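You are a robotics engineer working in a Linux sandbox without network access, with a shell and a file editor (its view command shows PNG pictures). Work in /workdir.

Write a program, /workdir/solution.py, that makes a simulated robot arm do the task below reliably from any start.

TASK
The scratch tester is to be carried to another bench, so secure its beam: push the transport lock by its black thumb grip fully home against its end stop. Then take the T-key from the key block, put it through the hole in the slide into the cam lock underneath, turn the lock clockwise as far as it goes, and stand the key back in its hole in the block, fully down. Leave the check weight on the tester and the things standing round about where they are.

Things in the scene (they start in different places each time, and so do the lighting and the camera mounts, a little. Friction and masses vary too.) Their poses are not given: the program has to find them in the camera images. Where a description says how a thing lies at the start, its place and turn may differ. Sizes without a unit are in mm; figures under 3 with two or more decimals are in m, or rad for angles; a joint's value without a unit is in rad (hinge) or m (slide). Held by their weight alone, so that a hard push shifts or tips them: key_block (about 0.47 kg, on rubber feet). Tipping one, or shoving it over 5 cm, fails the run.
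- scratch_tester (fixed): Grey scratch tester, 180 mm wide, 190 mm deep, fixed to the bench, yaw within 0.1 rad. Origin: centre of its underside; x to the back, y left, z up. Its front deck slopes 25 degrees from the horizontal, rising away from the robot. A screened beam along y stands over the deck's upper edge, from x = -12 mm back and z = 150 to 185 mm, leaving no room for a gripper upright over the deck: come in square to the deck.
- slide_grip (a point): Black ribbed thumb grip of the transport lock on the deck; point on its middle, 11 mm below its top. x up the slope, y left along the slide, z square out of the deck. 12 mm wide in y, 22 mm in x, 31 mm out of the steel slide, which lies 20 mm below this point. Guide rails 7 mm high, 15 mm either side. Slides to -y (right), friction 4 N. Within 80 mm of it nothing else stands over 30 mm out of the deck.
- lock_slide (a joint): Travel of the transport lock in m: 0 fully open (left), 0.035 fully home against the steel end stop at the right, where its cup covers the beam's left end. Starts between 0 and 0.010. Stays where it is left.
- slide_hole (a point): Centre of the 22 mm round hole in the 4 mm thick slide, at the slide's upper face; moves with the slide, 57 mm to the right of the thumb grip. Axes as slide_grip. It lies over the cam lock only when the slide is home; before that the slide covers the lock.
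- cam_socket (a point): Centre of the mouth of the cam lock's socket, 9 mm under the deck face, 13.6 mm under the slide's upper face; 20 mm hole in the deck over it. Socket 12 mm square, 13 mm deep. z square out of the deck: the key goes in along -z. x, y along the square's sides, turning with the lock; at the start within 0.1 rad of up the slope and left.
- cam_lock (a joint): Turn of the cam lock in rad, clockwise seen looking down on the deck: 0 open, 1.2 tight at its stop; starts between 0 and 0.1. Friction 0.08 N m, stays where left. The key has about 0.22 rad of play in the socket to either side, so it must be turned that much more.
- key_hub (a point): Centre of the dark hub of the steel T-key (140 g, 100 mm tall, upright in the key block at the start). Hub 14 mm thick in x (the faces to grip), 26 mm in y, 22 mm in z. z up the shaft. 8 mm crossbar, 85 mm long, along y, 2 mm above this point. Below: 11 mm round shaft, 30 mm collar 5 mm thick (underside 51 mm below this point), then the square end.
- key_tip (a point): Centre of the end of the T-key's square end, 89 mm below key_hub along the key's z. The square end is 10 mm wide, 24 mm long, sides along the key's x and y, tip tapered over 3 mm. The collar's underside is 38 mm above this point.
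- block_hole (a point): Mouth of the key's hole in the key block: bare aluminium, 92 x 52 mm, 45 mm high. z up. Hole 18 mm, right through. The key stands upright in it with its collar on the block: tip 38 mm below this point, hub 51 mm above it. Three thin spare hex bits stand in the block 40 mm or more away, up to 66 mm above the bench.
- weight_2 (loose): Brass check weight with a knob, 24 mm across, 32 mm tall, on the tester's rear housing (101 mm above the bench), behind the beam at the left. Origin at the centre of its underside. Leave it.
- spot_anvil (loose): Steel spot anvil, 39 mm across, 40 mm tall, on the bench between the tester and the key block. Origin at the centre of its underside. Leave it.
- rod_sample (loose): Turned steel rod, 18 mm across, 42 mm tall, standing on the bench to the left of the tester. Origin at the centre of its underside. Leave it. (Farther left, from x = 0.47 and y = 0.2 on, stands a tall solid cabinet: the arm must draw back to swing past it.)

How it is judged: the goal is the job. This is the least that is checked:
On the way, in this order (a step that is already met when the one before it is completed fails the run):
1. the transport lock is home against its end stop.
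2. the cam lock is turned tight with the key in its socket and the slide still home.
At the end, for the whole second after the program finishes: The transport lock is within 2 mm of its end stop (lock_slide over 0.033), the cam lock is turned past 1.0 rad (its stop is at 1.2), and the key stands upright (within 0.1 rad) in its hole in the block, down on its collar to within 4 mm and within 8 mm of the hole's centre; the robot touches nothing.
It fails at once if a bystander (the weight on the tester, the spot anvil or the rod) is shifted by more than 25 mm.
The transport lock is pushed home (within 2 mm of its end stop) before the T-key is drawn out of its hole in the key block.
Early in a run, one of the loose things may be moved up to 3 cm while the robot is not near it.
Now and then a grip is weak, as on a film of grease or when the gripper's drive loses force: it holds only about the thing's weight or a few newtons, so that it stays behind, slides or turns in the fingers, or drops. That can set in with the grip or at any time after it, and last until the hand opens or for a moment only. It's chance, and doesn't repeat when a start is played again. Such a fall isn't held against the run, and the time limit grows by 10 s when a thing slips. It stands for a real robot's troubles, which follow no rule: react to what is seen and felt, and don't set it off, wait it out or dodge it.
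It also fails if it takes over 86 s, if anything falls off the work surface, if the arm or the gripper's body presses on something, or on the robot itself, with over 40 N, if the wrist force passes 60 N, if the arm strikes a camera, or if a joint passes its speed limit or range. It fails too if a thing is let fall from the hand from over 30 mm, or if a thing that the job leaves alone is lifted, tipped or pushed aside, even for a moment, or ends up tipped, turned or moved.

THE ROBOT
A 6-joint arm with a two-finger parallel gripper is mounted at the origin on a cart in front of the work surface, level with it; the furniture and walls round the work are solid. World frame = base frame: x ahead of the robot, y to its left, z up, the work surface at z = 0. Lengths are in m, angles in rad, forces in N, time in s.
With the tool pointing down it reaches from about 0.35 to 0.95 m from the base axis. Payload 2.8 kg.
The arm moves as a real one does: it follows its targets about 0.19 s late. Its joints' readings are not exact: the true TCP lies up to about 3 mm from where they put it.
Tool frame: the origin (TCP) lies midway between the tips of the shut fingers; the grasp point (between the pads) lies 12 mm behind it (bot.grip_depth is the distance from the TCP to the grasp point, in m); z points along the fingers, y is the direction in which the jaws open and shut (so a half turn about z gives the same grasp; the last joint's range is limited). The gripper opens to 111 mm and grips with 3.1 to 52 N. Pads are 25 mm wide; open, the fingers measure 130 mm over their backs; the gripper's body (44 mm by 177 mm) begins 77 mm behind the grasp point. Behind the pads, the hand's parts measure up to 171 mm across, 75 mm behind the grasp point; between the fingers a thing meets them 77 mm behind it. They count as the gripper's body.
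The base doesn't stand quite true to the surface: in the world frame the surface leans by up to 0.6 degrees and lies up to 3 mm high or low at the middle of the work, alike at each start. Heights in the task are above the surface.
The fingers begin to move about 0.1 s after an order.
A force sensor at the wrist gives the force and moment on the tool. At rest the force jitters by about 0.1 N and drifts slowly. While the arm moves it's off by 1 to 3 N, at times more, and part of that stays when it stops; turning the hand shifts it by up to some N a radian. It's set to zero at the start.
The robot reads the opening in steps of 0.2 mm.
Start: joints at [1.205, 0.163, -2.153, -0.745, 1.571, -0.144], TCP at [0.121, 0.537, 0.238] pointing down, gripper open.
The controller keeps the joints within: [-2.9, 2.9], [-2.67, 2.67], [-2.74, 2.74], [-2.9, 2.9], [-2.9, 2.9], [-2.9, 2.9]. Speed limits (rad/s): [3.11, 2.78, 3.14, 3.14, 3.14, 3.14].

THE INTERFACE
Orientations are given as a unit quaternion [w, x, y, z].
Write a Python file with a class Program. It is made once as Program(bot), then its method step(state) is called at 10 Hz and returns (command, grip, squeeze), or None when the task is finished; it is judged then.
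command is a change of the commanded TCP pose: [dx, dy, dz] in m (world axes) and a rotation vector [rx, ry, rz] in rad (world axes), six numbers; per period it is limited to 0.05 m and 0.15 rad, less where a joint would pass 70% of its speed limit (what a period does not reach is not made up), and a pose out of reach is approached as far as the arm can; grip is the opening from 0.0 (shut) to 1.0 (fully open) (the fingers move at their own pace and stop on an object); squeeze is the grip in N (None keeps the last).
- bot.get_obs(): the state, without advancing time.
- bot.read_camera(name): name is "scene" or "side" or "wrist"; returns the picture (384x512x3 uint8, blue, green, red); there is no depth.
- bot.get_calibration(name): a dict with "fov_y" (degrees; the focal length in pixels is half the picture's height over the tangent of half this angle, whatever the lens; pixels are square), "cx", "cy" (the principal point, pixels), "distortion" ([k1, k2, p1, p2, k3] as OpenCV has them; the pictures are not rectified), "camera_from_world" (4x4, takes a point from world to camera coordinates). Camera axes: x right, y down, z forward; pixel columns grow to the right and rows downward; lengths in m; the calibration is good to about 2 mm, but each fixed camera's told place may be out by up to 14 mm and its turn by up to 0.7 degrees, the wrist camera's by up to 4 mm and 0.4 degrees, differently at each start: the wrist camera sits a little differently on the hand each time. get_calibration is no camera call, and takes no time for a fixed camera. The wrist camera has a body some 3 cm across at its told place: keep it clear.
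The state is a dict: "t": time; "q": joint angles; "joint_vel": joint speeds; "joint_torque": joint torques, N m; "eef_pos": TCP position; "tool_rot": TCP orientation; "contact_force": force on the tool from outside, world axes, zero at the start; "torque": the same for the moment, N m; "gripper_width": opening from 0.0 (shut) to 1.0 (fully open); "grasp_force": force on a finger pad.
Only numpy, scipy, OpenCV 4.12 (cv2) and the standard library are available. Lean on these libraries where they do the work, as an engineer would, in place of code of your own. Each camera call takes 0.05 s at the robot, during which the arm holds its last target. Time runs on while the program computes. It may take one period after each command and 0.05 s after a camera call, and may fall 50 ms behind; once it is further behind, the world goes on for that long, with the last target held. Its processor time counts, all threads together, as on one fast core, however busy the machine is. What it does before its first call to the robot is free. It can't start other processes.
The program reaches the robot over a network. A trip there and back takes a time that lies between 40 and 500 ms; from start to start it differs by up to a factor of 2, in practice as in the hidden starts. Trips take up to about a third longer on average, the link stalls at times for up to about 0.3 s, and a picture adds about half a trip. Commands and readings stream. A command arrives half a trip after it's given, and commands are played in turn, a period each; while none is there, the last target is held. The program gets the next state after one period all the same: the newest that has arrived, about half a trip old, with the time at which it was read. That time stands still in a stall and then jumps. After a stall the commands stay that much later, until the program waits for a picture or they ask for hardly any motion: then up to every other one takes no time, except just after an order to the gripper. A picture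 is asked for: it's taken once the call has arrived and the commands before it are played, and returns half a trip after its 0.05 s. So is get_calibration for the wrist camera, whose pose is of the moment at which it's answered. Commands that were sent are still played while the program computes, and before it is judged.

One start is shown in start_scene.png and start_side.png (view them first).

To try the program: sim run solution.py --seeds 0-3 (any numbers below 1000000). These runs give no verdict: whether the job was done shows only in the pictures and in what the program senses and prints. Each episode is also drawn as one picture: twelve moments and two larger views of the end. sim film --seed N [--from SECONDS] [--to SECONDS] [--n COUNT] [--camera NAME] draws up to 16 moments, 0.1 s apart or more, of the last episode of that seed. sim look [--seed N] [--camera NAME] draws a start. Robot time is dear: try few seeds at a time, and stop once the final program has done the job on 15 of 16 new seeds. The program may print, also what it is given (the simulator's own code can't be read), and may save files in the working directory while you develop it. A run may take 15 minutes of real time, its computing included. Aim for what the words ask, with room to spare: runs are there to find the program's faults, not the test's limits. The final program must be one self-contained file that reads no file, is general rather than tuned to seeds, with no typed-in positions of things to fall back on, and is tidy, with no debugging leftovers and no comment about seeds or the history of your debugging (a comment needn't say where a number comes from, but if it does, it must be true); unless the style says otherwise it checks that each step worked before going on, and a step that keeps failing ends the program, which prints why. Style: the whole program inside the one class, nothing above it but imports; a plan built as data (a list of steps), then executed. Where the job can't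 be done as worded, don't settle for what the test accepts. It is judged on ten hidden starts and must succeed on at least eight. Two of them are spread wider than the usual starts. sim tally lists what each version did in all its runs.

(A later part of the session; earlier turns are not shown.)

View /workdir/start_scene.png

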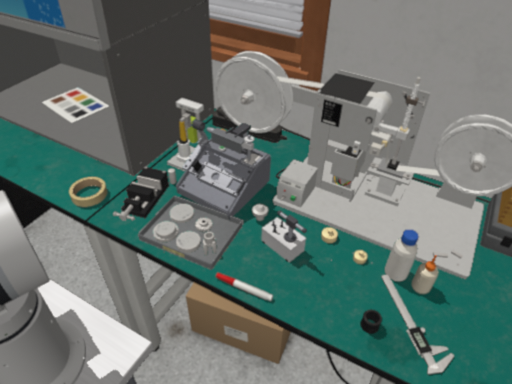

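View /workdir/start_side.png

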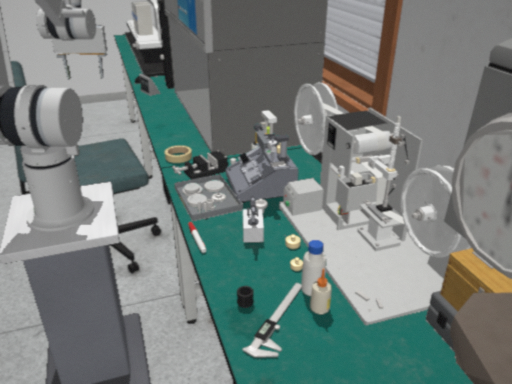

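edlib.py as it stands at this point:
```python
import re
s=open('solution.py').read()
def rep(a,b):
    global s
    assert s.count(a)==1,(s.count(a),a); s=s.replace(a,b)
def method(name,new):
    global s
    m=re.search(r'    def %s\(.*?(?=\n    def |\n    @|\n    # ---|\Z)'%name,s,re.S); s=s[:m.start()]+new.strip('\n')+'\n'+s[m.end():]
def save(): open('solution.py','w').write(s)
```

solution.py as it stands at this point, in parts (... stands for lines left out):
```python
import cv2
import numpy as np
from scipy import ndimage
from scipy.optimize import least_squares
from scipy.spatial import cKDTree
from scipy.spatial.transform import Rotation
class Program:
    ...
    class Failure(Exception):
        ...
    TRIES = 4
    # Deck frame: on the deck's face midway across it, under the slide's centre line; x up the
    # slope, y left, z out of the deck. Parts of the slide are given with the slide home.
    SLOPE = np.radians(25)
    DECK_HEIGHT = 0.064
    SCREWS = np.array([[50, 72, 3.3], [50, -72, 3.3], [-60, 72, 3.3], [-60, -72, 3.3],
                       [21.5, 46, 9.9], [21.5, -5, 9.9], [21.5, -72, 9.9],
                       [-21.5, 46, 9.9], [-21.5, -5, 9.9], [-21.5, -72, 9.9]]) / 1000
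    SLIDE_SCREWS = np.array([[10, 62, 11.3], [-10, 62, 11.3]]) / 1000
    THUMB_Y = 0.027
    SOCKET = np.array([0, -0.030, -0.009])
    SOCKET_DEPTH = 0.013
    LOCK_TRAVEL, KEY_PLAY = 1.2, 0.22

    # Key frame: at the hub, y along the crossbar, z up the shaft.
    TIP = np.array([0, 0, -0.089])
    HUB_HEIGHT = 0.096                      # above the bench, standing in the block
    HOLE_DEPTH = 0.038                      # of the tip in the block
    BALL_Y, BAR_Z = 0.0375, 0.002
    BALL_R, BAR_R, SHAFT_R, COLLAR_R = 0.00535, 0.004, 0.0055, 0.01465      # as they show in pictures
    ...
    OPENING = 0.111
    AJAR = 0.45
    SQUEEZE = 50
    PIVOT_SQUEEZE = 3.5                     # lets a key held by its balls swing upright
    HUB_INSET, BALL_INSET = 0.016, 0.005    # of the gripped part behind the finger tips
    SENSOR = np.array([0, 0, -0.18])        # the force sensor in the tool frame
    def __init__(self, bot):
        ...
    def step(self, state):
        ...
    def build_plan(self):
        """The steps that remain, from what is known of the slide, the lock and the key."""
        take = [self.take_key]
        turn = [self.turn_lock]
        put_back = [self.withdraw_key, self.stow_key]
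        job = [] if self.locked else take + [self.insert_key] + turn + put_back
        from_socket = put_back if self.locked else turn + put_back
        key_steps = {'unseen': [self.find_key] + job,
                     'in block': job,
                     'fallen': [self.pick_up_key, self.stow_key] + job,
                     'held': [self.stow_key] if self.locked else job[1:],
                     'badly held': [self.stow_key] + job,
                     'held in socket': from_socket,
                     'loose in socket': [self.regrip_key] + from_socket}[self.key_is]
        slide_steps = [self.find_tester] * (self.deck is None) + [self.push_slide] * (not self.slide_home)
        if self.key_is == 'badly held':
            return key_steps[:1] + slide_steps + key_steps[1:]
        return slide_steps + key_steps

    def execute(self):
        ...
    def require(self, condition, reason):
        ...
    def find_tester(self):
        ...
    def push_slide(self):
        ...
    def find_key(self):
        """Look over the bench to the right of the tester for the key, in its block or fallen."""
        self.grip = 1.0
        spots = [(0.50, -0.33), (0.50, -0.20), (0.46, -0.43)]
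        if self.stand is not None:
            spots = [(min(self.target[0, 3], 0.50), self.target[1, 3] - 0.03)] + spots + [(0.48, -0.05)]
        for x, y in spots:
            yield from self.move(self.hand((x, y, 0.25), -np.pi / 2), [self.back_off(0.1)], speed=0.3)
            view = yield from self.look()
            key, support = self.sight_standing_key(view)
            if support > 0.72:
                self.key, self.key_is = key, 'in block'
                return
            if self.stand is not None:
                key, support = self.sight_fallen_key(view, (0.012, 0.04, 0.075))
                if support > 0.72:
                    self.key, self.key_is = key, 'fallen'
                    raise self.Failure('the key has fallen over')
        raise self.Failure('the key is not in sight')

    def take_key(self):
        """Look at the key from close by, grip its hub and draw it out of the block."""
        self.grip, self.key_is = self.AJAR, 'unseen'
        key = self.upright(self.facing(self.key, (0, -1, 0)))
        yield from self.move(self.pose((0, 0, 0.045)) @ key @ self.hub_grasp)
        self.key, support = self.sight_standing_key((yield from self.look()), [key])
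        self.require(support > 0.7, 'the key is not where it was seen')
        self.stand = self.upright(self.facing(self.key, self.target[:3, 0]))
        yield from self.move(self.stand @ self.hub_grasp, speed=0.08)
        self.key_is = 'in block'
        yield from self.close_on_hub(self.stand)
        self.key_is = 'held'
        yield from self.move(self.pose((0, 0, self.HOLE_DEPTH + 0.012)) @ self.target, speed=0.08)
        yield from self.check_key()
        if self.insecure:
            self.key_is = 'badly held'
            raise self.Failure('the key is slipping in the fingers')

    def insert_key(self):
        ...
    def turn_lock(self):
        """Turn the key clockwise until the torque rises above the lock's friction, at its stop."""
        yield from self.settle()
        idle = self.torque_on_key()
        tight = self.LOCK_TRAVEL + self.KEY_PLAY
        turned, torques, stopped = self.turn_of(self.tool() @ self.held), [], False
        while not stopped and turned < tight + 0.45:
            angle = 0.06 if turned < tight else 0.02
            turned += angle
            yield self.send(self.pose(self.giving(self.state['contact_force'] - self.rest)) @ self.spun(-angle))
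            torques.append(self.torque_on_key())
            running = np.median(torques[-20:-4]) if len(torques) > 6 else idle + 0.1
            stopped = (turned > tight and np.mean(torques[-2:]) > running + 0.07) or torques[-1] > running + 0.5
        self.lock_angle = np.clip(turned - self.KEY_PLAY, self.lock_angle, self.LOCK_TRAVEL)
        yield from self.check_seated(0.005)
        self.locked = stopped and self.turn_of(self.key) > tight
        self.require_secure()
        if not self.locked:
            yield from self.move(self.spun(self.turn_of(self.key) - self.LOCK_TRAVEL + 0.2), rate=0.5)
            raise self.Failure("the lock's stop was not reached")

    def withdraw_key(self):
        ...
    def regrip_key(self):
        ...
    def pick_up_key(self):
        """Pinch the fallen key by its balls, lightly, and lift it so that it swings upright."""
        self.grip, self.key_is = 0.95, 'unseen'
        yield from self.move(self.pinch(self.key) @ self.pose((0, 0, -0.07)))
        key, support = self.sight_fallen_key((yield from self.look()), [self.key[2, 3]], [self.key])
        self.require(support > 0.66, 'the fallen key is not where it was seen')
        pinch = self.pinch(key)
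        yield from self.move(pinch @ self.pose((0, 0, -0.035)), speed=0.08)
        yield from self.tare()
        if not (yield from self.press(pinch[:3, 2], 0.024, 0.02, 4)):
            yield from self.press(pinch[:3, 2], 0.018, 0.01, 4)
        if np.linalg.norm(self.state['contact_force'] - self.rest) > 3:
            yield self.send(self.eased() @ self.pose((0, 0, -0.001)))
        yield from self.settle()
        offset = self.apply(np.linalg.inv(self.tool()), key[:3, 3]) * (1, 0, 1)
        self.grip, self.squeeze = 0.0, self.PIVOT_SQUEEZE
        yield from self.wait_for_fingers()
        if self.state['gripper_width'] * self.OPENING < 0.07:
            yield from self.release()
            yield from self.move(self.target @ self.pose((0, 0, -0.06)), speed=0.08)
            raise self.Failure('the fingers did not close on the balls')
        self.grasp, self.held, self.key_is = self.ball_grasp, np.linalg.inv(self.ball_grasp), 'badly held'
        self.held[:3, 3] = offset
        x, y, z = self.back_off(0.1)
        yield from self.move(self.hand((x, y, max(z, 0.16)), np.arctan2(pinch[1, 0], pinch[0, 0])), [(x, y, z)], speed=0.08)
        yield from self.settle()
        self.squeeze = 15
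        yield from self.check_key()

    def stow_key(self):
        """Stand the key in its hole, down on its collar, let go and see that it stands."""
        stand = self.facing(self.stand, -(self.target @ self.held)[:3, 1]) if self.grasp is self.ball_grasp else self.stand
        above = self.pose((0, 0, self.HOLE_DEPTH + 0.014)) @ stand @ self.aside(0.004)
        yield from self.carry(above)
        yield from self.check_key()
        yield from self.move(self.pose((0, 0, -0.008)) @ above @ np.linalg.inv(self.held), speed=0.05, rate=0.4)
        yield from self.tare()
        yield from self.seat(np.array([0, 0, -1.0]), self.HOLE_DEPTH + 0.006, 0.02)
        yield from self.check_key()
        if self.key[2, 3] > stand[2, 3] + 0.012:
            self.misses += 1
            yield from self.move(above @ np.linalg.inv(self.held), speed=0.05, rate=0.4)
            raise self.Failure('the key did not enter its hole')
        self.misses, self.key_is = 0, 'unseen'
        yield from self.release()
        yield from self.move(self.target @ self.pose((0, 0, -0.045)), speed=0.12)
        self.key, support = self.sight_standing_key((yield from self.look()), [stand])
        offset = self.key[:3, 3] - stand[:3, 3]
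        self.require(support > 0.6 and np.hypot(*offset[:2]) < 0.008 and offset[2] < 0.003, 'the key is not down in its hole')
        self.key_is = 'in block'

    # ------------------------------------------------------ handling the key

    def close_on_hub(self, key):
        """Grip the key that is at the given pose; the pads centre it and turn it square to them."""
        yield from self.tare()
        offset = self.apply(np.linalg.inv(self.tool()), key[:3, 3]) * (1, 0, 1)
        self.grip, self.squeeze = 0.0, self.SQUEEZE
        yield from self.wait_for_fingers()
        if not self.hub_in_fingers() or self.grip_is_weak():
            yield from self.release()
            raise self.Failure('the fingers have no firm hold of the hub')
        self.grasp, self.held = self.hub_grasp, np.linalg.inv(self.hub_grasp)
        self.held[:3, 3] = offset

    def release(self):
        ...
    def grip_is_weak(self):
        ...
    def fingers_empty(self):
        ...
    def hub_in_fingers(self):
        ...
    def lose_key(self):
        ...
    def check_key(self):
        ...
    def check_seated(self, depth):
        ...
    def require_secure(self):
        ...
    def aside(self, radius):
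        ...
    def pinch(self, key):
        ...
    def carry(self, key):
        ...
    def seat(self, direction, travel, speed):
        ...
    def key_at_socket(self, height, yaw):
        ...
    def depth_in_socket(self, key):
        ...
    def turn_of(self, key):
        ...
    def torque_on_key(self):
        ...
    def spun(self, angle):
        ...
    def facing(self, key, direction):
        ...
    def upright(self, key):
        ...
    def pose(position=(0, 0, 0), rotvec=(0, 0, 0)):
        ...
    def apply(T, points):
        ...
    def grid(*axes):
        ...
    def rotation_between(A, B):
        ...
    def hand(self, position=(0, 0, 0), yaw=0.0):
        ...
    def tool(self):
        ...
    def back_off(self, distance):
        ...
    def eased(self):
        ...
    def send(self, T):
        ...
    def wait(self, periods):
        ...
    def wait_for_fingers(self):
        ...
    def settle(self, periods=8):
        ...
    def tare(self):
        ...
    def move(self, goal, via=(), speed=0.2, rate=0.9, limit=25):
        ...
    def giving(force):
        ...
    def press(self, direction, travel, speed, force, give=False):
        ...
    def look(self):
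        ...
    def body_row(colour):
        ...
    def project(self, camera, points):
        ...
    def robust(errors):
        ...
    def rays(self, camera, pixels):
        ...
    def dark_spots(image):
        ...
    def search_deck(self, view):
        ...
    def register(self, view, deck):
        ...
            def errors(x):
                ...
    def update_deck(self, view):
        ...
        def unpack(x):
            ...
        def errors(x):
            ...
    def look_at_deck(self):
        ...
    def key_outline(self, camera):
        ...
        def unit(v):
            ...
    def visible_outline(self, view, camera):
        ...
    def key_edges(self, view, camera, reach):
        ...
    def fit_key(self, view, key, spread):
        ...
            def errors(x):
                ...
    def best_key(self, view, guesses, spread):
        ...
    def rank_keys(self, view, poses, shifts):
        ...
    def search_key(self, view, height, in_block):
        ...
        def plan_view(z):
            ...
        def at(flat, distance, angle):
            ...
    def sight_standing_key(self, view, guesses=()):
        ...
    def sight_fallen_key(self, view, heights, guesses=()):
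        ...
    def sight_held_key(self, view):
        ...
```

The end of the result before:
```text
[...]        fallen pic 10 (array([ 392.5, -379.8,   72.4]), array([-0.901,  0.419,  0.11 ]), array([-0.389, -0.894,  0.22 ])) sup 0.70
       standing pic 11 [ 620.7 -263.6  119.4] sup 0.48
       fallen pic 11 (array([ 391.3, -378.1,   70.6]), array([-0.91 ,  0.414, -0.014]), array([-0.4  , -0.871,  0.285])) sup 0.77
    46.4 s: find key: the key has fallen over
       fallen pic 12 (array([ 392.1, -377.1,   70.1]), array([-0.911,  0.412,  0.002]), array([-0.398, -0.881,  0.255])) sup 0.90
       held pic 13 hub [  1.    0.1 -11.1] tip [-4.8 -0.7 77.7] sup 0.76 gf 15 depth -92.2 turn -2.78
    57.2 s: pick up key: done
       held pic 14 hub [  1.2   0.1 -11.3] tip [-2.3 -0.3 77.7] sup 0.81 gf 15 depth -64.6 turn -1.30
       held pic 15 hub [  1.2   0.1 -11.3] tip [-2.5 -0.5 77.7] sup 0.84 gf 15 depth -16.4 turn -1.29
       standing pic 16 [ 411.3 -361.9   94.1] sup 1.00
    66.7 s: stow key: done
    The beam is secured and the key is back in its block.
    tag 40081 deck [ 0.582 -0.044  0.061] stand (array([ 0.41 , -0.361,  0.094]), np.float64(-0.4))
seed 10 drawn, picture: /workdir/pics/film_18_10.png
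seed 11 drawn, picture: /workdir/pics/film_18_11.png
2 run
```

```bash
cd /workdir; cat > ed6.py <<'E'
from edlib import *
import edlib
rep("[[10, 62, 11.3], [-10, 62, 11.3]]","[[10, 62, 12.3], [-10, 62, 12.3]]")
rep("""        take = [self.take_key]
        turn = [self.turn_lock]
        put_back = [self.withdraw_key, self.stow_key]
        job = [] if self.locked else take + [self.insert_key] + turn + put_back
        from_socket = put_back if self.locked else turn + put_back
        key_steps = {'unseen': [self.find_key] + job,
                     'in block': job,
                     'fallen': [self.pick_up_key, self.stow_key] + job,
                     'held': [self.stow_key] if self.locked else job[1:],
                     'badly held': [self.stow_key] + job,
                     'held in socket': from_socket,
                     'loose in socket': [self.regrip_key] + from_socket}[self.key_is]
""","""        from_socket = [self.turn_lock] * (not self.locked) + [self.withdraw_key, self.stow_key, self.inspect_key]
        from_hand = [self.stow_key, self.inspect_key] if self.locked else [self.insert_key] + from_socket
        from_block = [self.inspect_key] if self.locked else [self.take_key] + from_hand
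        key_steps = {'unseen': [self.find_key] + from_block,
                     'in block': from_block,
                     'fallen': [self.pick_up_key, self.stow_key] + from_block,
                     'held': from_hand,
                     'badly held': [self.stow_key] + from_block,
                     'held in socket': from_socket,
                     'loose in socket': [self.regrip_key] + from_socket}[self.key_is]
""")
rep("[(0.50, -0.33), (0.50, -0.20), (0.46, -0.43)]","[(0.49, -0.35), (0.50, -0.22), (0.46, -0.45)]")
rep("""        self.grip, self.key_is = self.AJAR, 'unseen'
        key = self.upright(self.facing(self.key, (0, -1, 0)))
        yield from self.move(self.pose((0, 0, 0.045)) @ key @ self.hub_grasp)
        self.key, support = self.sight_standing_key((yield from self.look()), [key])
        self.require(support > 0.7, 'the key is not where it was seen')
""","""        yield from self.look_at_standing_key()
""")
rep("""        self.misses, self.key_is = 0, 'unseen'
        yield from self.release()
        yield from self.move(self.target @ self.pose((0, 0, -0.045)), speed=0.12)
        self.key, support = self.sight_standing_key((yield from self.look()), [stand])
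        offset = self.key[:3, 3] - stand[:3, 3]
        self.require(support > 0.6 and np.hypot(*offset[:2]) < 0.008 and offset[2] < 0.003, 'the key is not down in its hole')
        self.key_is = 'in block'
""","""        self.misses, self.key, self.key_is = 0, stand, 'in block'
        yield from self.release()
        yield from self.move(self.target @ self.pose((0, 0, -0.045)), speed=0.12)

    def inspect_key(self):
        \"\"\"See, with the hand clear of it, that the key stands upright and as low as at first.\"\"\"
        yield from self.look_at_standing_key()
        self.require(abs(self.key[2, 3] - self.stand[2, 3]) < 0.0035, 'the key is not down in its hole')
        self.key_is = 'in block'
""")
rep("down on its collar, let go and see that it stands.","down on its collar, and let go.")
rep('''    def close_on_hub''','''    def look_at_standing_key(self):
        self.grip, self.key_is = self.AJAR, 'unseen'
        key = self.upright(self.facing(self.key, (0, -1, 0)))
        yield from self.move(self.pose((0, 0, 0.045)) @ key @ self.hub_grasp)
        self.key, support = self.sight_standing_key((yield from self.look()), [key])
        self.require(support > 0.7, 'the key is not standing where it should')

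    def close_on_hub''')
rep("running = np.median(torques[-20:-4]) if len(torques) > 6 else idle + 0.1","running = max(np.median(torques[-20:-4] or [idle]), idle + 0.06)")
method('settle','''
    def settle(self, tolerance=0.001):
        """Wait until the arm is at rest near its target, or for as long as that normally takes."""
        yield from self.wait(3)
        for _ in range(8):
            off = np.linalg.norm(self.state['eef_pos'] - self.target[:3, 3])
            touching = np.linalg.norm(self.state['contact_force'] - self.rest) > 4
            if np.abs(self.state['joint_vel']).max() < 0.02 and (off < tolerance or touching):
                return
            yield from self.wait(1)
''')
rep("""        yield from self.settle()
        image =""","""        yield from self.settle(0.004)
        image =""")
save()
E
python3 ed6.py; cat solution.py
```

```text
import cv2
import numpy as np
from scipy import ndimage
from scipy.optimize import least_squares
from scipy.spatial import cKDTree
from scipy.spatial.transform import Rotation


class Program:
    """Secures the scratch tester's beam: slide home, cam lock tight, T-key back in its block.

    The wrist camera finds the deck by its screws and the key by its outline; views of the deck
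    with the hand turned different ways also correct the camera's mount. The plan is a list of
    steps, each a generator of commands that checks its own result. When a step fails, the plan
    is built again from what is then known. Poses are 4x4 matrices; units are m, rad, N and s.
    """

    class Failure(Exception):
        """A step did not do what it should."""

    TRIES = 4

    # Deck frame: on the deck's face midway across it, under the slide's centre line; x up the
    # slope, y left, z out of the deck. Parts of the slide are given with the slide home.
    SLOPE = np.radians(25)
    DECK_HEIGHT = 0.064
    SCREWS = np.array([[50, 72, 3.3], [50, -72, 3.3], [-60, 72, 3.3], [-60, -72, 3.3],
                       [21.5, 46, 9.9], [21.5, -5, 9.9], [21.5, -72, 9.9],
                       [-21.5, 46, 9.9], [-21.5, -5, 9.9], [-21.5, -72, 9.9]]) / 1000
    SLIDE_SCREWS = np.array([[10, 62, 12.3], [-10, 62, 12.3]]) / 1000
    THUMB_Y = 0.027
    SOCKET = np.array([0, -0.030, -0.009])
    SOCKET_DEPTH = 0.013
    LOCK_TRAVEL, KEY_PLAY = 1.2, 0.22

    # Key frame: at the hub, y along the crossbar, z up the shaft.
    TIP = np.array([0, 0, -0.089])
    HUB_HEIGHT = 0.096                      # above the bench, standing in the block
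    HOLE_DEPTH = 0.038                      # of the tip in the block
    BALL_Y, BAR_Z = 0.0375, 0.002
    BALL_R, BAR_R, SHAFT_R, COLLAR_R = 0.00535, 0.004, 0.0055, 0.01465      # as they show in pictures

    # Gripper.
    OPENING = 0.111
    AJAR = 0.45
    SQUEEZE = 50
    PIVOT_SQUEEZE = 3.5                     # lets a key held by its balls swing upright
    HUB_INSET, BALL_INSET = 0.016, 0.005    # of the gripped part behind the finger tips
    SENSOR = np.array([0, 0, -0.18])        # the force sensor in the tool frame

    def __init__(self, bot):
        self.bot = bot
        self.state = bot.get_obs()
        self.target = self.tool()
        self.grip, self.squeeze = 1.0, self.SQUEEZE
        calibration = bot.get_calibration('wrist')
        focal = 192 / np.tan(np.radians(calibration['fov_y']) / 2)
        self.K = np.array([[focal, 0, calibration['cx']], [0, focal, calibration['cy']], [0, 0, 1]])
        self.lens = np.array(calibration['distortion'], float)
        self.told_eye = np.linalg.inv(calibration['camera_from_world'] @ self.target)
        self.eye = self.told_eye            # camera in the tool frame
        self.last_row = None                # of the picture, above the gripper's body
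        self.hub_grasp = self.hand((0, 0, -self.HUB_INSET), -np.pi / 2)         # tool in the key frame
        self.ball_grasp = self.hand((0, 0, self.BAR_Z - self.BALL_INSET))
        self.grasp = self.hub_grasp

        self.deck, self.deck_views = None, []
        self.slide_gap = None               # how far the slide is from home
        self.slide_home = self.locked = False
        self.key_is = 'unseen'
        self.key = None                     # key in the world, as last seen
        self.held = None                    # key in the tool frame
        self.insecure = False               # the grip is weak, or the key has moved in it
        self.stand = None                   # key in the world, standing in its block
        self.lock_angle = 0.05
        self.misses = 0                     # failed tries at entering a hole, in a row
        self.rest = np.zeros(3)
        self.script = self.execute()

    def step(self, state):
        self.state = state
        return next(self.script, None)

    # ------------------------------------------------------------------ plan

    def build_plan(self):
        """The steps that remain, from what is known of the slide, the lock and the key."""
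        from_socket = [self.turn_lock] * (not self.locked) + [self.withdraw_key, self.stow_key, self.inspect_key]
        from_hand = [self.stow_key, self.inspect_key] if self.locked else [self.insert_key] + from_socket
        from_block = [self.inspect_key] if self.locked else [self.take_key] + from_hand
        key_steps = {'unseen': [self.find_key] + from_block,
                     'in block': from_block,
                     'fallen': [self.pick_up_key, self.stow_key] + from_block,
                     'held': from_hand,
                     'badly held': [self.stow_key] + from_block,
                     'held in socket': from_socket,
                     'loose in socket': [self.regrip_key] + from_socket}[self.key_is]
        slide_steps = [self.find_tester] * (self.deck is None) + [self.push_slide] * (not self.slide_home)
        if self.key_is == 'badly held':
            return key_steps[:1] + slide_steps + key_steps[1:]
        return slide_steps + key_steps

    def execute(self):
        failures = {}
        plan = self.build_plan()
        while plan:
            action = plan.pop(0)
            name = action.__name__.replace('_', ' ')
            try:
                yield from action()
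                print(f"{self.state['t']:.1f} s: {name}: done")
            except self.Failure as failure:
                print(f"{self.state['t']:.1f} s: {name}: {failure}")
                failures[name] = failures.get(name, 0) + 1
                if failures[name] >= self.TRIES:
                    print(f"Giving up: '{name}' failed {self.TRIES} times.")
                    return
                plan = self.build_plan()
        print('The beam is secured and the key is back in its block.')

    def require(self, condition, reason):
        if not condition:
            raise self.Failure(reason)

    # ----------------------------------------------------------------- steps

    def find_tester(self):
        """Swing past the cabinet, drawn back, and look over the bench in front for the deck."""
        self.grip = 1.0
        square = self.pose(rotvec=(0, -self.SLOPE, 0)) @ self.hand(yaw=-np.pi / 2)
        for y in (-0.07, -0.13, -0.01):
            via = [(0.33, 0.15, 0.45)] if self.target[1, 3] > 0.2 else []
            yield from self.move(self.pose((0.50, y, 0.26)) @ square, via, speed=0.3)
            view = yield from self.look()
            deck = self.search_deck(view)
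            if deck is not None and self.register(view, deck) and len(view['points']) >= 8:
                self.deck = deck
                self.update_deck(view)
                return
        raise self.Failure("the deck's screws are not in sight")

    def push_slide(self):
        """Push the thumb grip with the shut fingers until the end stop is felt, then look."""
        self.grip = 0.0
        yield from self.move(self.deck @ self.hand((-0.01, 0.03, 0.075)))
        yield from self.look_at_deck()
        self.require(self.slide_gap is not None, 'the slide is not in sight')
        flush = self.THUMB_Y + 0.014        # finger tips' centre against the grip, slide home
        start = flush + self.slide_gap + 0.009
        yield from self.move(self.deck @ self.hand((0, start, 0.020)), [self.apply(self.deck, (0, start, 0.07))], speed=0.08)
        yield from self.tare()
        right = -self.deck[:3, 1]
        stopped = (yield from self.press(right, start - flush - 0.003, 0.025, 12)) or \
                  (yield from self.press(right, 0.012, 0.008, 10))
        clear = self.pose(-0.006 * right) @ self.tool()
        yield from self.move(clear, speed=0.05, limit=45)
        yield from self.move(clear @ self.pose((0, 0, -0.04)), speed=0.15)
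        self.grip = self.AJAR
        yield from self.move(self.deck @ self.hand((0, self.SOCKET[1], 0.09), -np.pi / 2))
        yield from self.look_at_deck()
        self.require(stopped, 'no end stop was felt')
        self.require(self.slide_gap is None or self.slide_gap < 0.0015, 'the slide is not home')
        self.slide_home = True

    def find_key(self):
        """Look over the bench to the right of the tester for the key, in its block or fallen."""
        self.grip = 1.0
        spots = [(0.49, -0.35), (0.50, -0.22), (0.46, -0.45)]
        if self.stand is not None:
            spots = [(min(self.target[0, 3], 0.50), self.target[1, 3] - 0.03)] + spots + [(0.48, -0.05)]
        for x, y in spots:
            yield from self.move(self.hand((x, y, 0.25), -np.pi / 2), [self.back_off(0.1)], speed=0.3)
            view = yield from self.look()
            key, support = self.sight_standing_key(view)
            if support > 0.72:
                self.key, self.key_is = key, 'in block'
                return
            if self.stand is not None:
                key, support = self.sight_fallen_key(view, (0.012, 0.04, 0.075))
                if support > 0.72:
                    self.key, self.key_is = key, 'fallen'
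                    raise self.Failure('the key has fallen over')
        raise self.Failure('the key is not in sight')

    def take_key(self):
        """Look at the key from close by, grip its hub and draw it out of the block."""
        yield from self.look_at_standing_key()
        self.stand = self.upright(self.facing(self.key, self.target[:3, 0]))
        yield from self.move(self.stand @ self.hub_grasp, speed=0.08)
        self.key_is = 'in block'
        yield from self.close_on_hub(self.stand)
        self.key_is = 'held'
        yield from self.move(self.pose((0, 0, self.HOLE_DEPTH + 0.012)) @ self.target, speed=0.08)
        yield from self.check_key()
        if self.insecure:
            self.key_is = 'badly held'
            raise self.Failure('the key is slipping in the fingers')

    def insert_key(self):
        """Carry the key over the socket, sight both in one picture and feel the key down."""
        yield from self.carry(self.key_at_socket(0.026, -self.lock_angle))
        view = yield from self.check_key()
        if self.register(view, self.deck):
            self.update_deck(view)
        self.key_is = 'badly held'
        self.slide_home = self.slide_gap is None or self.slide_gap < 0.003
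        self.require(self.slide_home, 'the slide has moved off its stop')
        self.require(self.held[2, 2] < -np.cos(0.25), 'the key has swung round in the fingers')
        self.key_is = 'held'
        over = self.key_at_socket(0.006, -self.lock_angle) @ self.aside(0.002)
        yield from self.move(over @ np.linalg.inv(self.held), speed=0.04, rate=0.3)
        yield from self.tare()
        yield from self.seat(-self.deck[:3, 2], self.SOCKET_DEPTH + 0.006, 0.011)
        yield from self.check_seated(0.008)
        self.misses = 0
        self.require_secure()

    def turn_lock(self):
        """Turn the key clockwise until the torque rises above the lock's friction, at its stop."""
        yield from self.settle()
        idle = self.torque_on_key()
        tight = self.LOCK_TRAVEL + self.KEY_PLAY
        turned, torques, stopped = self.turn_of(self.tool() @ self.held), [], False
        while not stopped and turned < tight + 0.45:
            angle = 0.06 if turned < tight else 0.02
            turned += angle
            yield self.send(self.pose(self.giving(self.state['contact_force'] - self.rest)) @ self.spun(-angle))
            torques.append(self.torque_on_key())
            running = max(np.median(torques[-20:-4] or [idle]), idle + 0.06)
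            stopped = (turned > tight and np.mean(torques[-2:]) > running + 0.07) or torques[-1] > running + 0.5
        self.lock_angle = np.clip(turned - self.KEY_PLAY, self.lock_angle, self.LOCK_TRAVEL)
        yield from self.check_seated(0.005)
        self.locked = stopped and self.turn_of(self.key) > tight
        self.require_secure()
        if not self.locked:
            yield from self.move(self.spun(self.turn_of(self.key) - self.LOCK_TRAVEL + 0.2), rate=0.5)
            raise self.Failure("the lock's stop was not reached")

    def withdraw_key(self):
        """Turn the key back to the middle of its play and draw it out."""
        yield from self.move(self.spun(self.turn_of(self.target @ self.held) - self.LOCK_TRAVEL), rate=0.5)
        yield from self.press(self.deck[:3, 2], 0.012, 0.025, 30, give=True)
        yield from self.move(self.pose(0.028 * self.deck[:3, 2]) @ self.target, speed=0.08)
        yield from self.check_key()
        if self.depth_in_socket(self.key) > -0.015:
            yield from self.move(self.pose(0.025 * self.deck[:3, 2]) @ self.target, speed=0.08)
        self.key_is = 'held'

    def regrip_key(self):
        """Let go of the key in the socket, see how it leans, grip it afresh and set it square."""
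        yaw = -self.turn_of(self.key)
        yield from self.release()
        self.key_is = 'unseen'
        yield from self.move(self.key_at_socket(0.03, yaw) @ self.hub_grasp, [self.back_off(0.02)], speed=0.1)
        view = yield from self.look()
        seated = self.key_at_socket(-self.SOCKET_DEPTH, yaw)
        leans = (-0.2, -0.1, 0, 0.1, 0.2)
        poses = [seated @ self.pose(self.TIP, turn) @ self.pose(-self.TIP)
                 for turn in self.grid(leans, leans, np.arange(-0.48, 0.5, 0.12))]
        shifts = self.grid(*[np.arange(-0.004, 0.005, 0.002)] * 2, [0]) @ seated[:3, :3].T
        key, support = self.best_key(view, self.rank_keys(view, poses, shifts), (0.004, 0.004, 0.002, 0.06, 0.06, 0.1))
        self.require(support > 0.6 and self.depth_in_socket(key) > 0.004, 'the key is not in the socket')
        self.key, self.key_is = key, 'loose in socket'
        yield from self.move(key @ self.hub_grasp, [self.apply(key, (0, 0, 0.02))], speed=0.08, rate=0.4)
        yield from self.close_on_hub(key)
        square = self.key_at_socket(0.001 - self.depth_in_socket(key), -self.turn_of(key))
        yield from self.move(square @ np.linalg.inv(self.held), speed=0.03, rate=0.25, limit=35)
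        yield from self.check_seated(0.005)

    def pick_up_key(self):
        """Pinch the fallen key by its balls, lightly, and lift it so that it swings upright."""
        self.grip, self.key_is = 0.95, 'unseen'
        yield from self.move(self.pinch(self.key) @ self.pose((0, 0, -0.07)))
        key, support = self.sight_fallen_key((yield from self.look()), [self.key[2, 3]], [self.key])
        self.require(support > 0.66, 'the fallen key is not where it was seen')
        pinch = self.pinch(key)
        yield from self.move(pinch @ self.pose((0, 0, -0.035)), speed=0.08)
        yield from self.tare()
        if not (yield from self.press(pinch[:3, 2], 0.024, 0.02, 4)):
            yield from self.press(pinch[:3, 2], 0.018, 0.01, 4)
        if np.linalg.norm(self.state['contact_force'] - self.rest) > 3:
            yield self.send(self.eased() @ self.pose((0, 0, -0.001)))
        yield from self.settle()
        offset = self.apply(np.linalg.inv(self.tool()), key[:3, 3]) * (1, 0, 1)
< truncated lines 285-615 >
...urve > 0.02))
        hessian = np.array([[gxx[v, u], gxy[v, u]], [gxy[v, u], gyy[v, u]]]).T
        shift = np.linalg.solve(hessian, np.c_[gx[v, u], gy[v, u]][..., None])[..., 0]
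        return np.c_[u, v] - np.clip(shift, -1, 1)

    def search_deck(self, view):
        """The rough pose of the deck that puts most of its screws on dark spots."""
        camera, spots = view['tool'] @ self.eye, view['spots']
        if len(spots) < len(self.SCREWS):
            return None
        rays, tree = self.rays(camera, spots), cKDTree(spots)
        best, best_score = None, 0
        for yaw in np.arange(-0.24, 0.25, 0.02):
            deck = self.pose(rotvec=(0, 0, yaw)) @ self.pose(rotvec=(0, -self.SLOPE, 0))
            screws = self.apply(deck, self.SCREWS)
            origins = np.vstack([camera[:3, 3] - s + rays * (self.DECK_HEIGHT + s[2] - camera[2, 3]) / rays[:, 2:]
                                 for s in screws[[5, 6, 8]]])
            miss = tree.query(self.project(camera, origins[:, None] + screws), distance_upper_bound=6)[0]
            score = np.clip(1 - (miss / 6) ** 2, 0, 1).sum(1)
            if score.max() > best_score:
                deck[:3, 3] = origins[score.argmax()]
                best, best_score = deck, score.max()
        return best

    def register(self, view, deck):
        """Pair the screws with a view's spots, from a rough pose of the deck; True if enough fit."""
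        camera, spots = np.linalg.inv(deck) @ view['tool'] @ self.eye, view['spots']
        offsets = (spots[:, None] - self.project(camera, self.SCREWS)).reshape(-1, 2)
        offsets = offsets[np.linalg.norm(offsets, axis=1) < 30]
        if len(offsets) < 5:
            return False
        votes = cKDTree(offsets).query_ball_point(offsets, 4, return_length=True)
        shift = offsets[np.linalg.norm(offsets - offsets[votes.argmax()], axis=1) < 4].mean(0)
        for radius in (7, 3, 1.5):
            miss, index = cKDTree(spots).query(self.project(camera, self.SCREWS) + shift)
            points, pixels, shift = self.SCREWS[miss < radius], spots[index[miss < radius]], 0
            if len(points) < 5:
                return False

            def errors(x):
                return np.r_[(self.project(self.pose(x[:3], x[3:]) @ camera, points) - pixels).ravel(), x[3:] / 0.01]
            x = least_squares(errors, np.zeros(6), loss='soft_l1', x_scale=0.001).x
            camera = self.pose(x[:3], x[3:]) @ camera
        view.update(points=points, pixels=pixels, camera=camera)
        return True

    def update_deck(self, view):
        """Fit the deck's pose and the camera's mount to the views so far, and read the slide."""
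        self.deck_views.append(view)

        def unpack(x):
            return self.told_eye @ self.pose(x[:3], x[3:6]), self.deck @ self.pose(x[6:9], x[9:])

        def errors(x):
            eye, deck = unpack(x)
            lean = Rotation.from_matrix(deck[:3, :3]).as_euler('ZYX')[1:] + (self.SLOPE, 0)
            pixels = [self.project(np.linalg.inv(deck) @ v['tool'] @ eye, v['points']) - v['pixels'] for v in self.deck_views]
            return np.r_[self.robust(np.vstack(pixels).ravel() / 0.4), x[:3] / 0.0025, x[3:6] / 0.004, lean / 0.006]
        self.eye, self.deck = unpack(least_squares(errors, np.zeros(12), x_scale=0.001).x)

        gaps = np.arange(-0.003, 0.040, 0.0001)
        screws = self.project(view['camera'], self.SLIDE_SCREWS + gaps[:, None, None] * (0, 1, 0))
        miss = np.linalg.norm(cKDTree(view['spots']).query(screws)[0], axis=1)
        self.slide_gap = gaps[miss.argmin()] if miss.min() < 3 else None

    def look_at_deck(self):
        view = yield from self.look()
        self.require(self.register(view, self.deck), "the deck's screws are not in sight")
        self.update_deck(view)

    # -------------------------------------------------------- seeing the key

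    def key_outline(self, camera):
        """Points on the outline of the balls, crossbar, hub's ends and collar, with normals (key frame)."""
        def unit(v):
            return v / np.linalg.norm(v)
        eye = camera[:3, 3]
        a = np.linspace(0, 2 * np.pi, 36, endpoint=False)
        ring = np.c_[np.cos(a), np.sin(a), 0 * a]
        parts = []
        for side in (-1, 1):
            centre = np.array([0, side * self.BALL_Y, self.BAR_Z])
            across = unit(np.cross(eye - centre, (0, 1, 0)))
            normals = ring[:, :1] * across + ring[:, 1:2] * unit(np.cross(eye - centre, across))
            normals = normals[normals[:, 1] * side > -0.35]
            parts.append((centre + self.BALL_R * normals, normals))
            axis = np.outer(side * np.linspace(0.018, 0.029, 6), (0, 1, 0)) + (0, 0, self.BAR_Z)
            parts += [(axis + s * self.BAR_R * across, np.tile(s * across, (6, 1))) for s in (-1, 1)]
            corner = np.array([0, side * 0.0115, 0.0095])
            normal = side * unit(np.cross(eye - corner, (1, 0, 0)))
            if normal[1] * side > 0 and normal[2] > 0:
                edge = np.outer(np.linspace(-0.0045, 0.0045, 8), (1, 0, 0)) + corner + 0.0015 * normal
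                parts.append((edge, np.tile(normal, (8, 1))))
        rim = self.COLLAR_R * ring
        rim[:, 2] = np.where(((eye - rim) * ring).sum(1) > 0, -0.051, -0.046)
        pixels, seen = self.project(camera, rim), np.ones(len(rim), bool)
        hub, crossbar, shaft = ((0.008, 0.014, 0.012), 0), ((0.006, 0.044, 0.006), self.BAR_Z), ((0.006, 0.006, 0.018), -0.028)
        for size, z in (hub, crossbar, shaft):
            box = self.grid(*[(-s, s) for s in size]) + (0, 0, z)
            hull = cv2.convexHull(self.project(camera, box).astype(np.float32))
            seen &= [cv2.pointPolygonTest(hull, tuple(p), False) < 0 for p in pixels]
        parts.append((rim[seen], ring[seen]))
        if np.hypot(*eye[:2]) > 1.5 * abs(eye[2]):      # from the side the shaft shows too
            across = unit(np.cross(eye, (0, 0, 1)))
            axis = np.outer(np.linspace(-0.016, -0.036, 8), (0, 0, 1))
            parts += [(axis + s * self.SHAFT_R * across, np.tile(s * across, (8, 1))) for s in (-1, 1)]
        return np.vstack([p for p, _ in parts]), np.vstack([n for _, n in parts])

    def visible_outline(self, view, camera):
        """The outline points that the gripper leaves in sight, their pixels and normals there."""
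        points, normals = self.key_outline(camera)
        pixels = self.project(camera, points)
        across = self.project(camera, points + 0.001 * normals) - pixels
        across /= np.linalg.norm(across, axis=1, keepdims=True)
        in_tool, eye = self.apply(self.eye @ np.linalg.inv(camera), points), self.eye[:3, 3]
        at_tips = eye + (in_tool - eye) * eye[2] / (eye[2] - in_tool[:, 2:])
        outward = np.abs(at_tips[:, 1]) - view['width'] / 2
        behind_finger = (in_tool[:, 2] > 0) & (at_tips[:, 0] < 0.011) & (outward > -0.002) & (outward < 0.015)
        seen = ~behind_finger & (pixels > 2).all(1) & (pixels < (509, self.last_row)).all(1)
        return points[seen], pixels[seen], across[seen]

    def key_edges(self, view, camera, reach):
        """Seek the picture's edges within `reach` pixels across the key's outline."""
        points, pixels, across = self.visible_outline(view, camera)
        if len(points) == 0:
            return points, pixels, across, 0
        offsets = np.arange(-reach - 1, reach + 1.1, 0.25)
        grid = (pixels[:, None] + offsets[:, None] * across[:, None]).astype(np.float32)
        profile = cv2.remap(view['colour'], grid, None, cv2.INTER_LINEAR, borderMode=cv2.BORDER_REPLICATE)
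        slope, offsets = np.linalg.norm(profile[:, 8:] - profile[:, :-8], axis=2), offsets[4:-4]
        best = (slope * np.exp(-0.5 * (offsets / reach) ** 2)).argmax(1)
        found = (slope[np.arange(len(best)), best] > 0.5) & (best > 0) & (best < len(offsets) - 1)
        return points[found], (pixels + offsets[best, None] * across)[found], across[found], len(points)

    def fit_key(self, view, key, spread):
        """Refine a key pose that may be out by `spread` along and about its axes.

        Returns the pose and the share of its outline that lies on edges in the picture."""
        camera, x = np.linalg.inv(key) @ view['tool'] @ self.eye, np.zeros(6)
        for reach in (6, 4, 2.5, 2):
            points, edges, across, total = self.key_edges(view, np.linalg.inv(self.pose(x[:3], x[3:])) @ camera, reach)

            def errors(x):
                pixels = self.project(camera, self.apply(self.pose(x[:3], x[3:]), points))
                return np.r_[self.robust(((pixels - edges) * across).sum(1) / 0.5), x / spread]
            fit = least_squares(errors, x, x_scale=spread, max_nfev=6)
            x = fit.x
        return key @ self.pose(x[:3], x[3:]), (np.abs(fit.fun[:-6]) < self.robust(1.6)).sum() / max(total, 60)

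    def best_key(self, view, guesses, spread):
        return max((self.fit_key(view, key, np.array(spread)) for key in guesses), key=lambda fit: fit[1], default=(None, 0))

    def rank_keys(self, view, poses, shifts):
        """Of the given key poses, each tried at all shifts, those whose outline best fits edges."""
        gy, gx = np.gradient(cv2.GaussianBlur(view['colour'], (0, 0), 1.8), axis=(0, 1))
        tensor = cv2.merge([(gx * gx).sum(2), (gx * gy).sum(2), (gy * gy).sum(2)])
        tensor /= (tensor[..., 0] + tensor[..., 2] + 0.02)[..., None]
        camera, ranked = view['tool'] @ self.eye, []
        for key in poses:
            points, _, across = self.visible_outline(view, np.linalg.inv(key) @ camera)
            if len(points) < 30:
                continue
            pixels = self.project(camera, self.apply(key, points) + shifts[:, None]).astype(np.float32)
            xx, xy, yy = cv2.split(cv2.remap(tensor, pixels, None, cv2.INTER_LINEAR))
            u, v = across.T
            score = ((xx - yy) * (u * u - v * v) + 4 * xy * u * v).sum(1) / max(len(points), 60)
            ranked.append((score.max(), self.pose(shifts[score.argmax()]) @ key))
        return [key for _, key in sorted(ranked, key=lambda item: -item[0])[:5]]

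    def search_key(self, view, height, in_block):
        """Likely poses of a level crossbar at about `height`: dark balls and hub, a brighter bar."""
        camera, cell = view['tool'] @ self.eye, 0.0015
        rays = self.rays(camera, [(0, 0), (511, 0), (0, 383), (511, 383)])
        corners = camera[:3, 3] + rays * (height - camera[2, 3]) / rays[:, 2:]
        xs, ys = [np.arange(low, high, cell) for low, high in zip(corners.min(0)[:2], corners.max(0)[:2])]
        b, g, r = cv2.split(cv2.GaussianBlur(view['image'].astype(np.float32), (0, 0), 1.5) + 5)
        tint = np.clip(np.abs(np.log(g / r)) + np.abs(np.log(g / b)) - 0.2, 0, 0.5)
        light_and_tint = cv2.merge([np.log(g), tint])

        def plan_view(z):
            grid = self.project(camera, np.stack(np.meshgrid(xs, ys, [z]), -1)[:, :, 0]).astype(np.float32)
            flat = cv2.remap(light_and_tint, grid, None, cv2.INTER_LINEAR, borderValue=(4, 0.5))
            return np.pad(flat, ((30, 30), (30, 30), (0, 0)), mode='edge').transpose(2, 0, 1).copy()

        def at(flat, distance, angle):
            i, j = 30 + round(distance * np.sin(angle) / cell), 30 + round(distance * np.cos(angle) / cell)
            return flat[:, i:i + len(ys), j:j + len(xs)]
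        top, yaws = plan_view(height + self.BAR_Z), np.arange(0, np.pi, 0.07)
        hub = at(top, 0, 0)
        scores = np.tile(-2 * hub[1], (len(yaws), 1, 1))
        if in_block:
            base = plan_view(height - 0.051)
            block = np.mean([at(base, 0.02, angle) for angle in np.arange(8) * np.pi / 4], 0)
            scores += np.clip(block[0] - hub[0], -1, 0.7) - 3 * block[1]
        for score, yaw in zip(scores, yaws):
            for angle in (yaw + np.pi / 2, yaw - np.pi / 2):
                boss, bar, ball, beyond = (at(top, d, angle) for d in (0.008, 0.025, self.BALL_Y, 0.0445))
                score += np.minimum(bar[0] - ball[0], 0.6) + np.minimum(bar[0] - boss[0], 0.6)
                score += np.minimum(np.abs(beyond[0] - ball[0]) + beyond[1], 0.4) - 2 * (ball[1] + bar[1])
        best = cv2.GaussianBlur(scores.max(0), (0, 0), 0.7)
        peaks = np.argwhere(best == ndimage.maximum_filter(best, 7))
        return [self.pose((xs[j], ys[i], height), (0, 0, yaws[scores[:, i, j].argmax()]))
                for i, j in peaks[np.argsort(-best[tuple(peaks.T)])[:4 if in_block else 8]]]

    def sight_standing_key(self, view, guesses=()):
        """The pose and support of the key standing in its block."""
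        spread = (0.005, 0.005, 0.004, 0.01, 0.01, 0.1)
        fit = self.best_key(view, guesses, spread)
        if fit[1] > 0.85:
            return fit
        poses = [key @ self.pose(rotvec=(0, 0, turn))
                 for key in self.search_key(view, self.HUB_HEIGHT, True) for turn in np.arange(-0.35, 0.36, 0.07)]
        shifts = self.grid(*[np.arange(-0.009, 0.01, 0.0015)] * 2, [0])
        return self.best_key(view, [*guesses, *self.rank_keys(view, poses, shifts)], spread)

    def sight_fallen_key(self, view, heights, guesses=()):
        """The pose and support of the key lying on its side, its hub near one of the heights."""
        spread = (0.008, 0.005, 0.005, 0.15, 0.2, 0.15)
        fit = self.best_key(view, guesses, spread)
        shifts = self.grid(*[np.arange(-0.006, 0.007, 0.002)] * 2, [0])
        for height in heights:
            if fit[1] > 0.8:
                break
            poses = [key @ self.pose(rotvec=(0, 0, turn)) @ self.pose(rotvec=(0, roll, 0))
                     for key in self.search_key(view, height, False) for turn in (-0.14, 0, 0.14) for roll in (-1.6, -1.1, 1.1, 1.6)]
            fit = max(fit, self.best_key(view, self.rank_keys(view, poses, shifts), spread), key=lambda fit: fit[1])
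        return fit

    def sight_held_key(self, view):
        """The pose and support of the key in the fingers, as it lay or wherever it has slipped to."""
        axes = [0, 1, 2, 3, 4, 5] if self.grasp is self.hub_grasp else [1, 0, 2, 4, 3, 5]
        expected = view['tool'] @ self.held
        fit = self.best_key(view, [expected], np.array([0.001, 0.001, 0.001, 0.015, 0.01, 0.01])[axes])
        if fit[1] > 0.78:
            return fit
        square = np.linalg.inv(self.grasp)
        hub = square[:3, 3]
        twists = np.arange(-0.5, 0.6, 0.1) if 0.016 < view['width'] < 0.03 else [0]
        poses = [view['tool'] @ self.pose(hub, turn) @ self.pose(-hub) @ square
                 for turn in self.grid([0], np.arange(-0.7, 0.71, 0.07), twists)]
        shifts = self.grid(np.arange(-0.01, 0.011, 0.002), [0], np.arange(-0.027, 0.03, 0.003)) @ view['tool'][:3, :3].T
        guesses = [expected, *self.rank_keys(view, poses, shifts)]
        slipped = self.best_key(view, guesses, np.array([0.001, 0.004, 0.004, 0.1, 0.02, 0.03])[axes])
        return slipped if slipped[1] > fit[1] + 0.05 else fit
```

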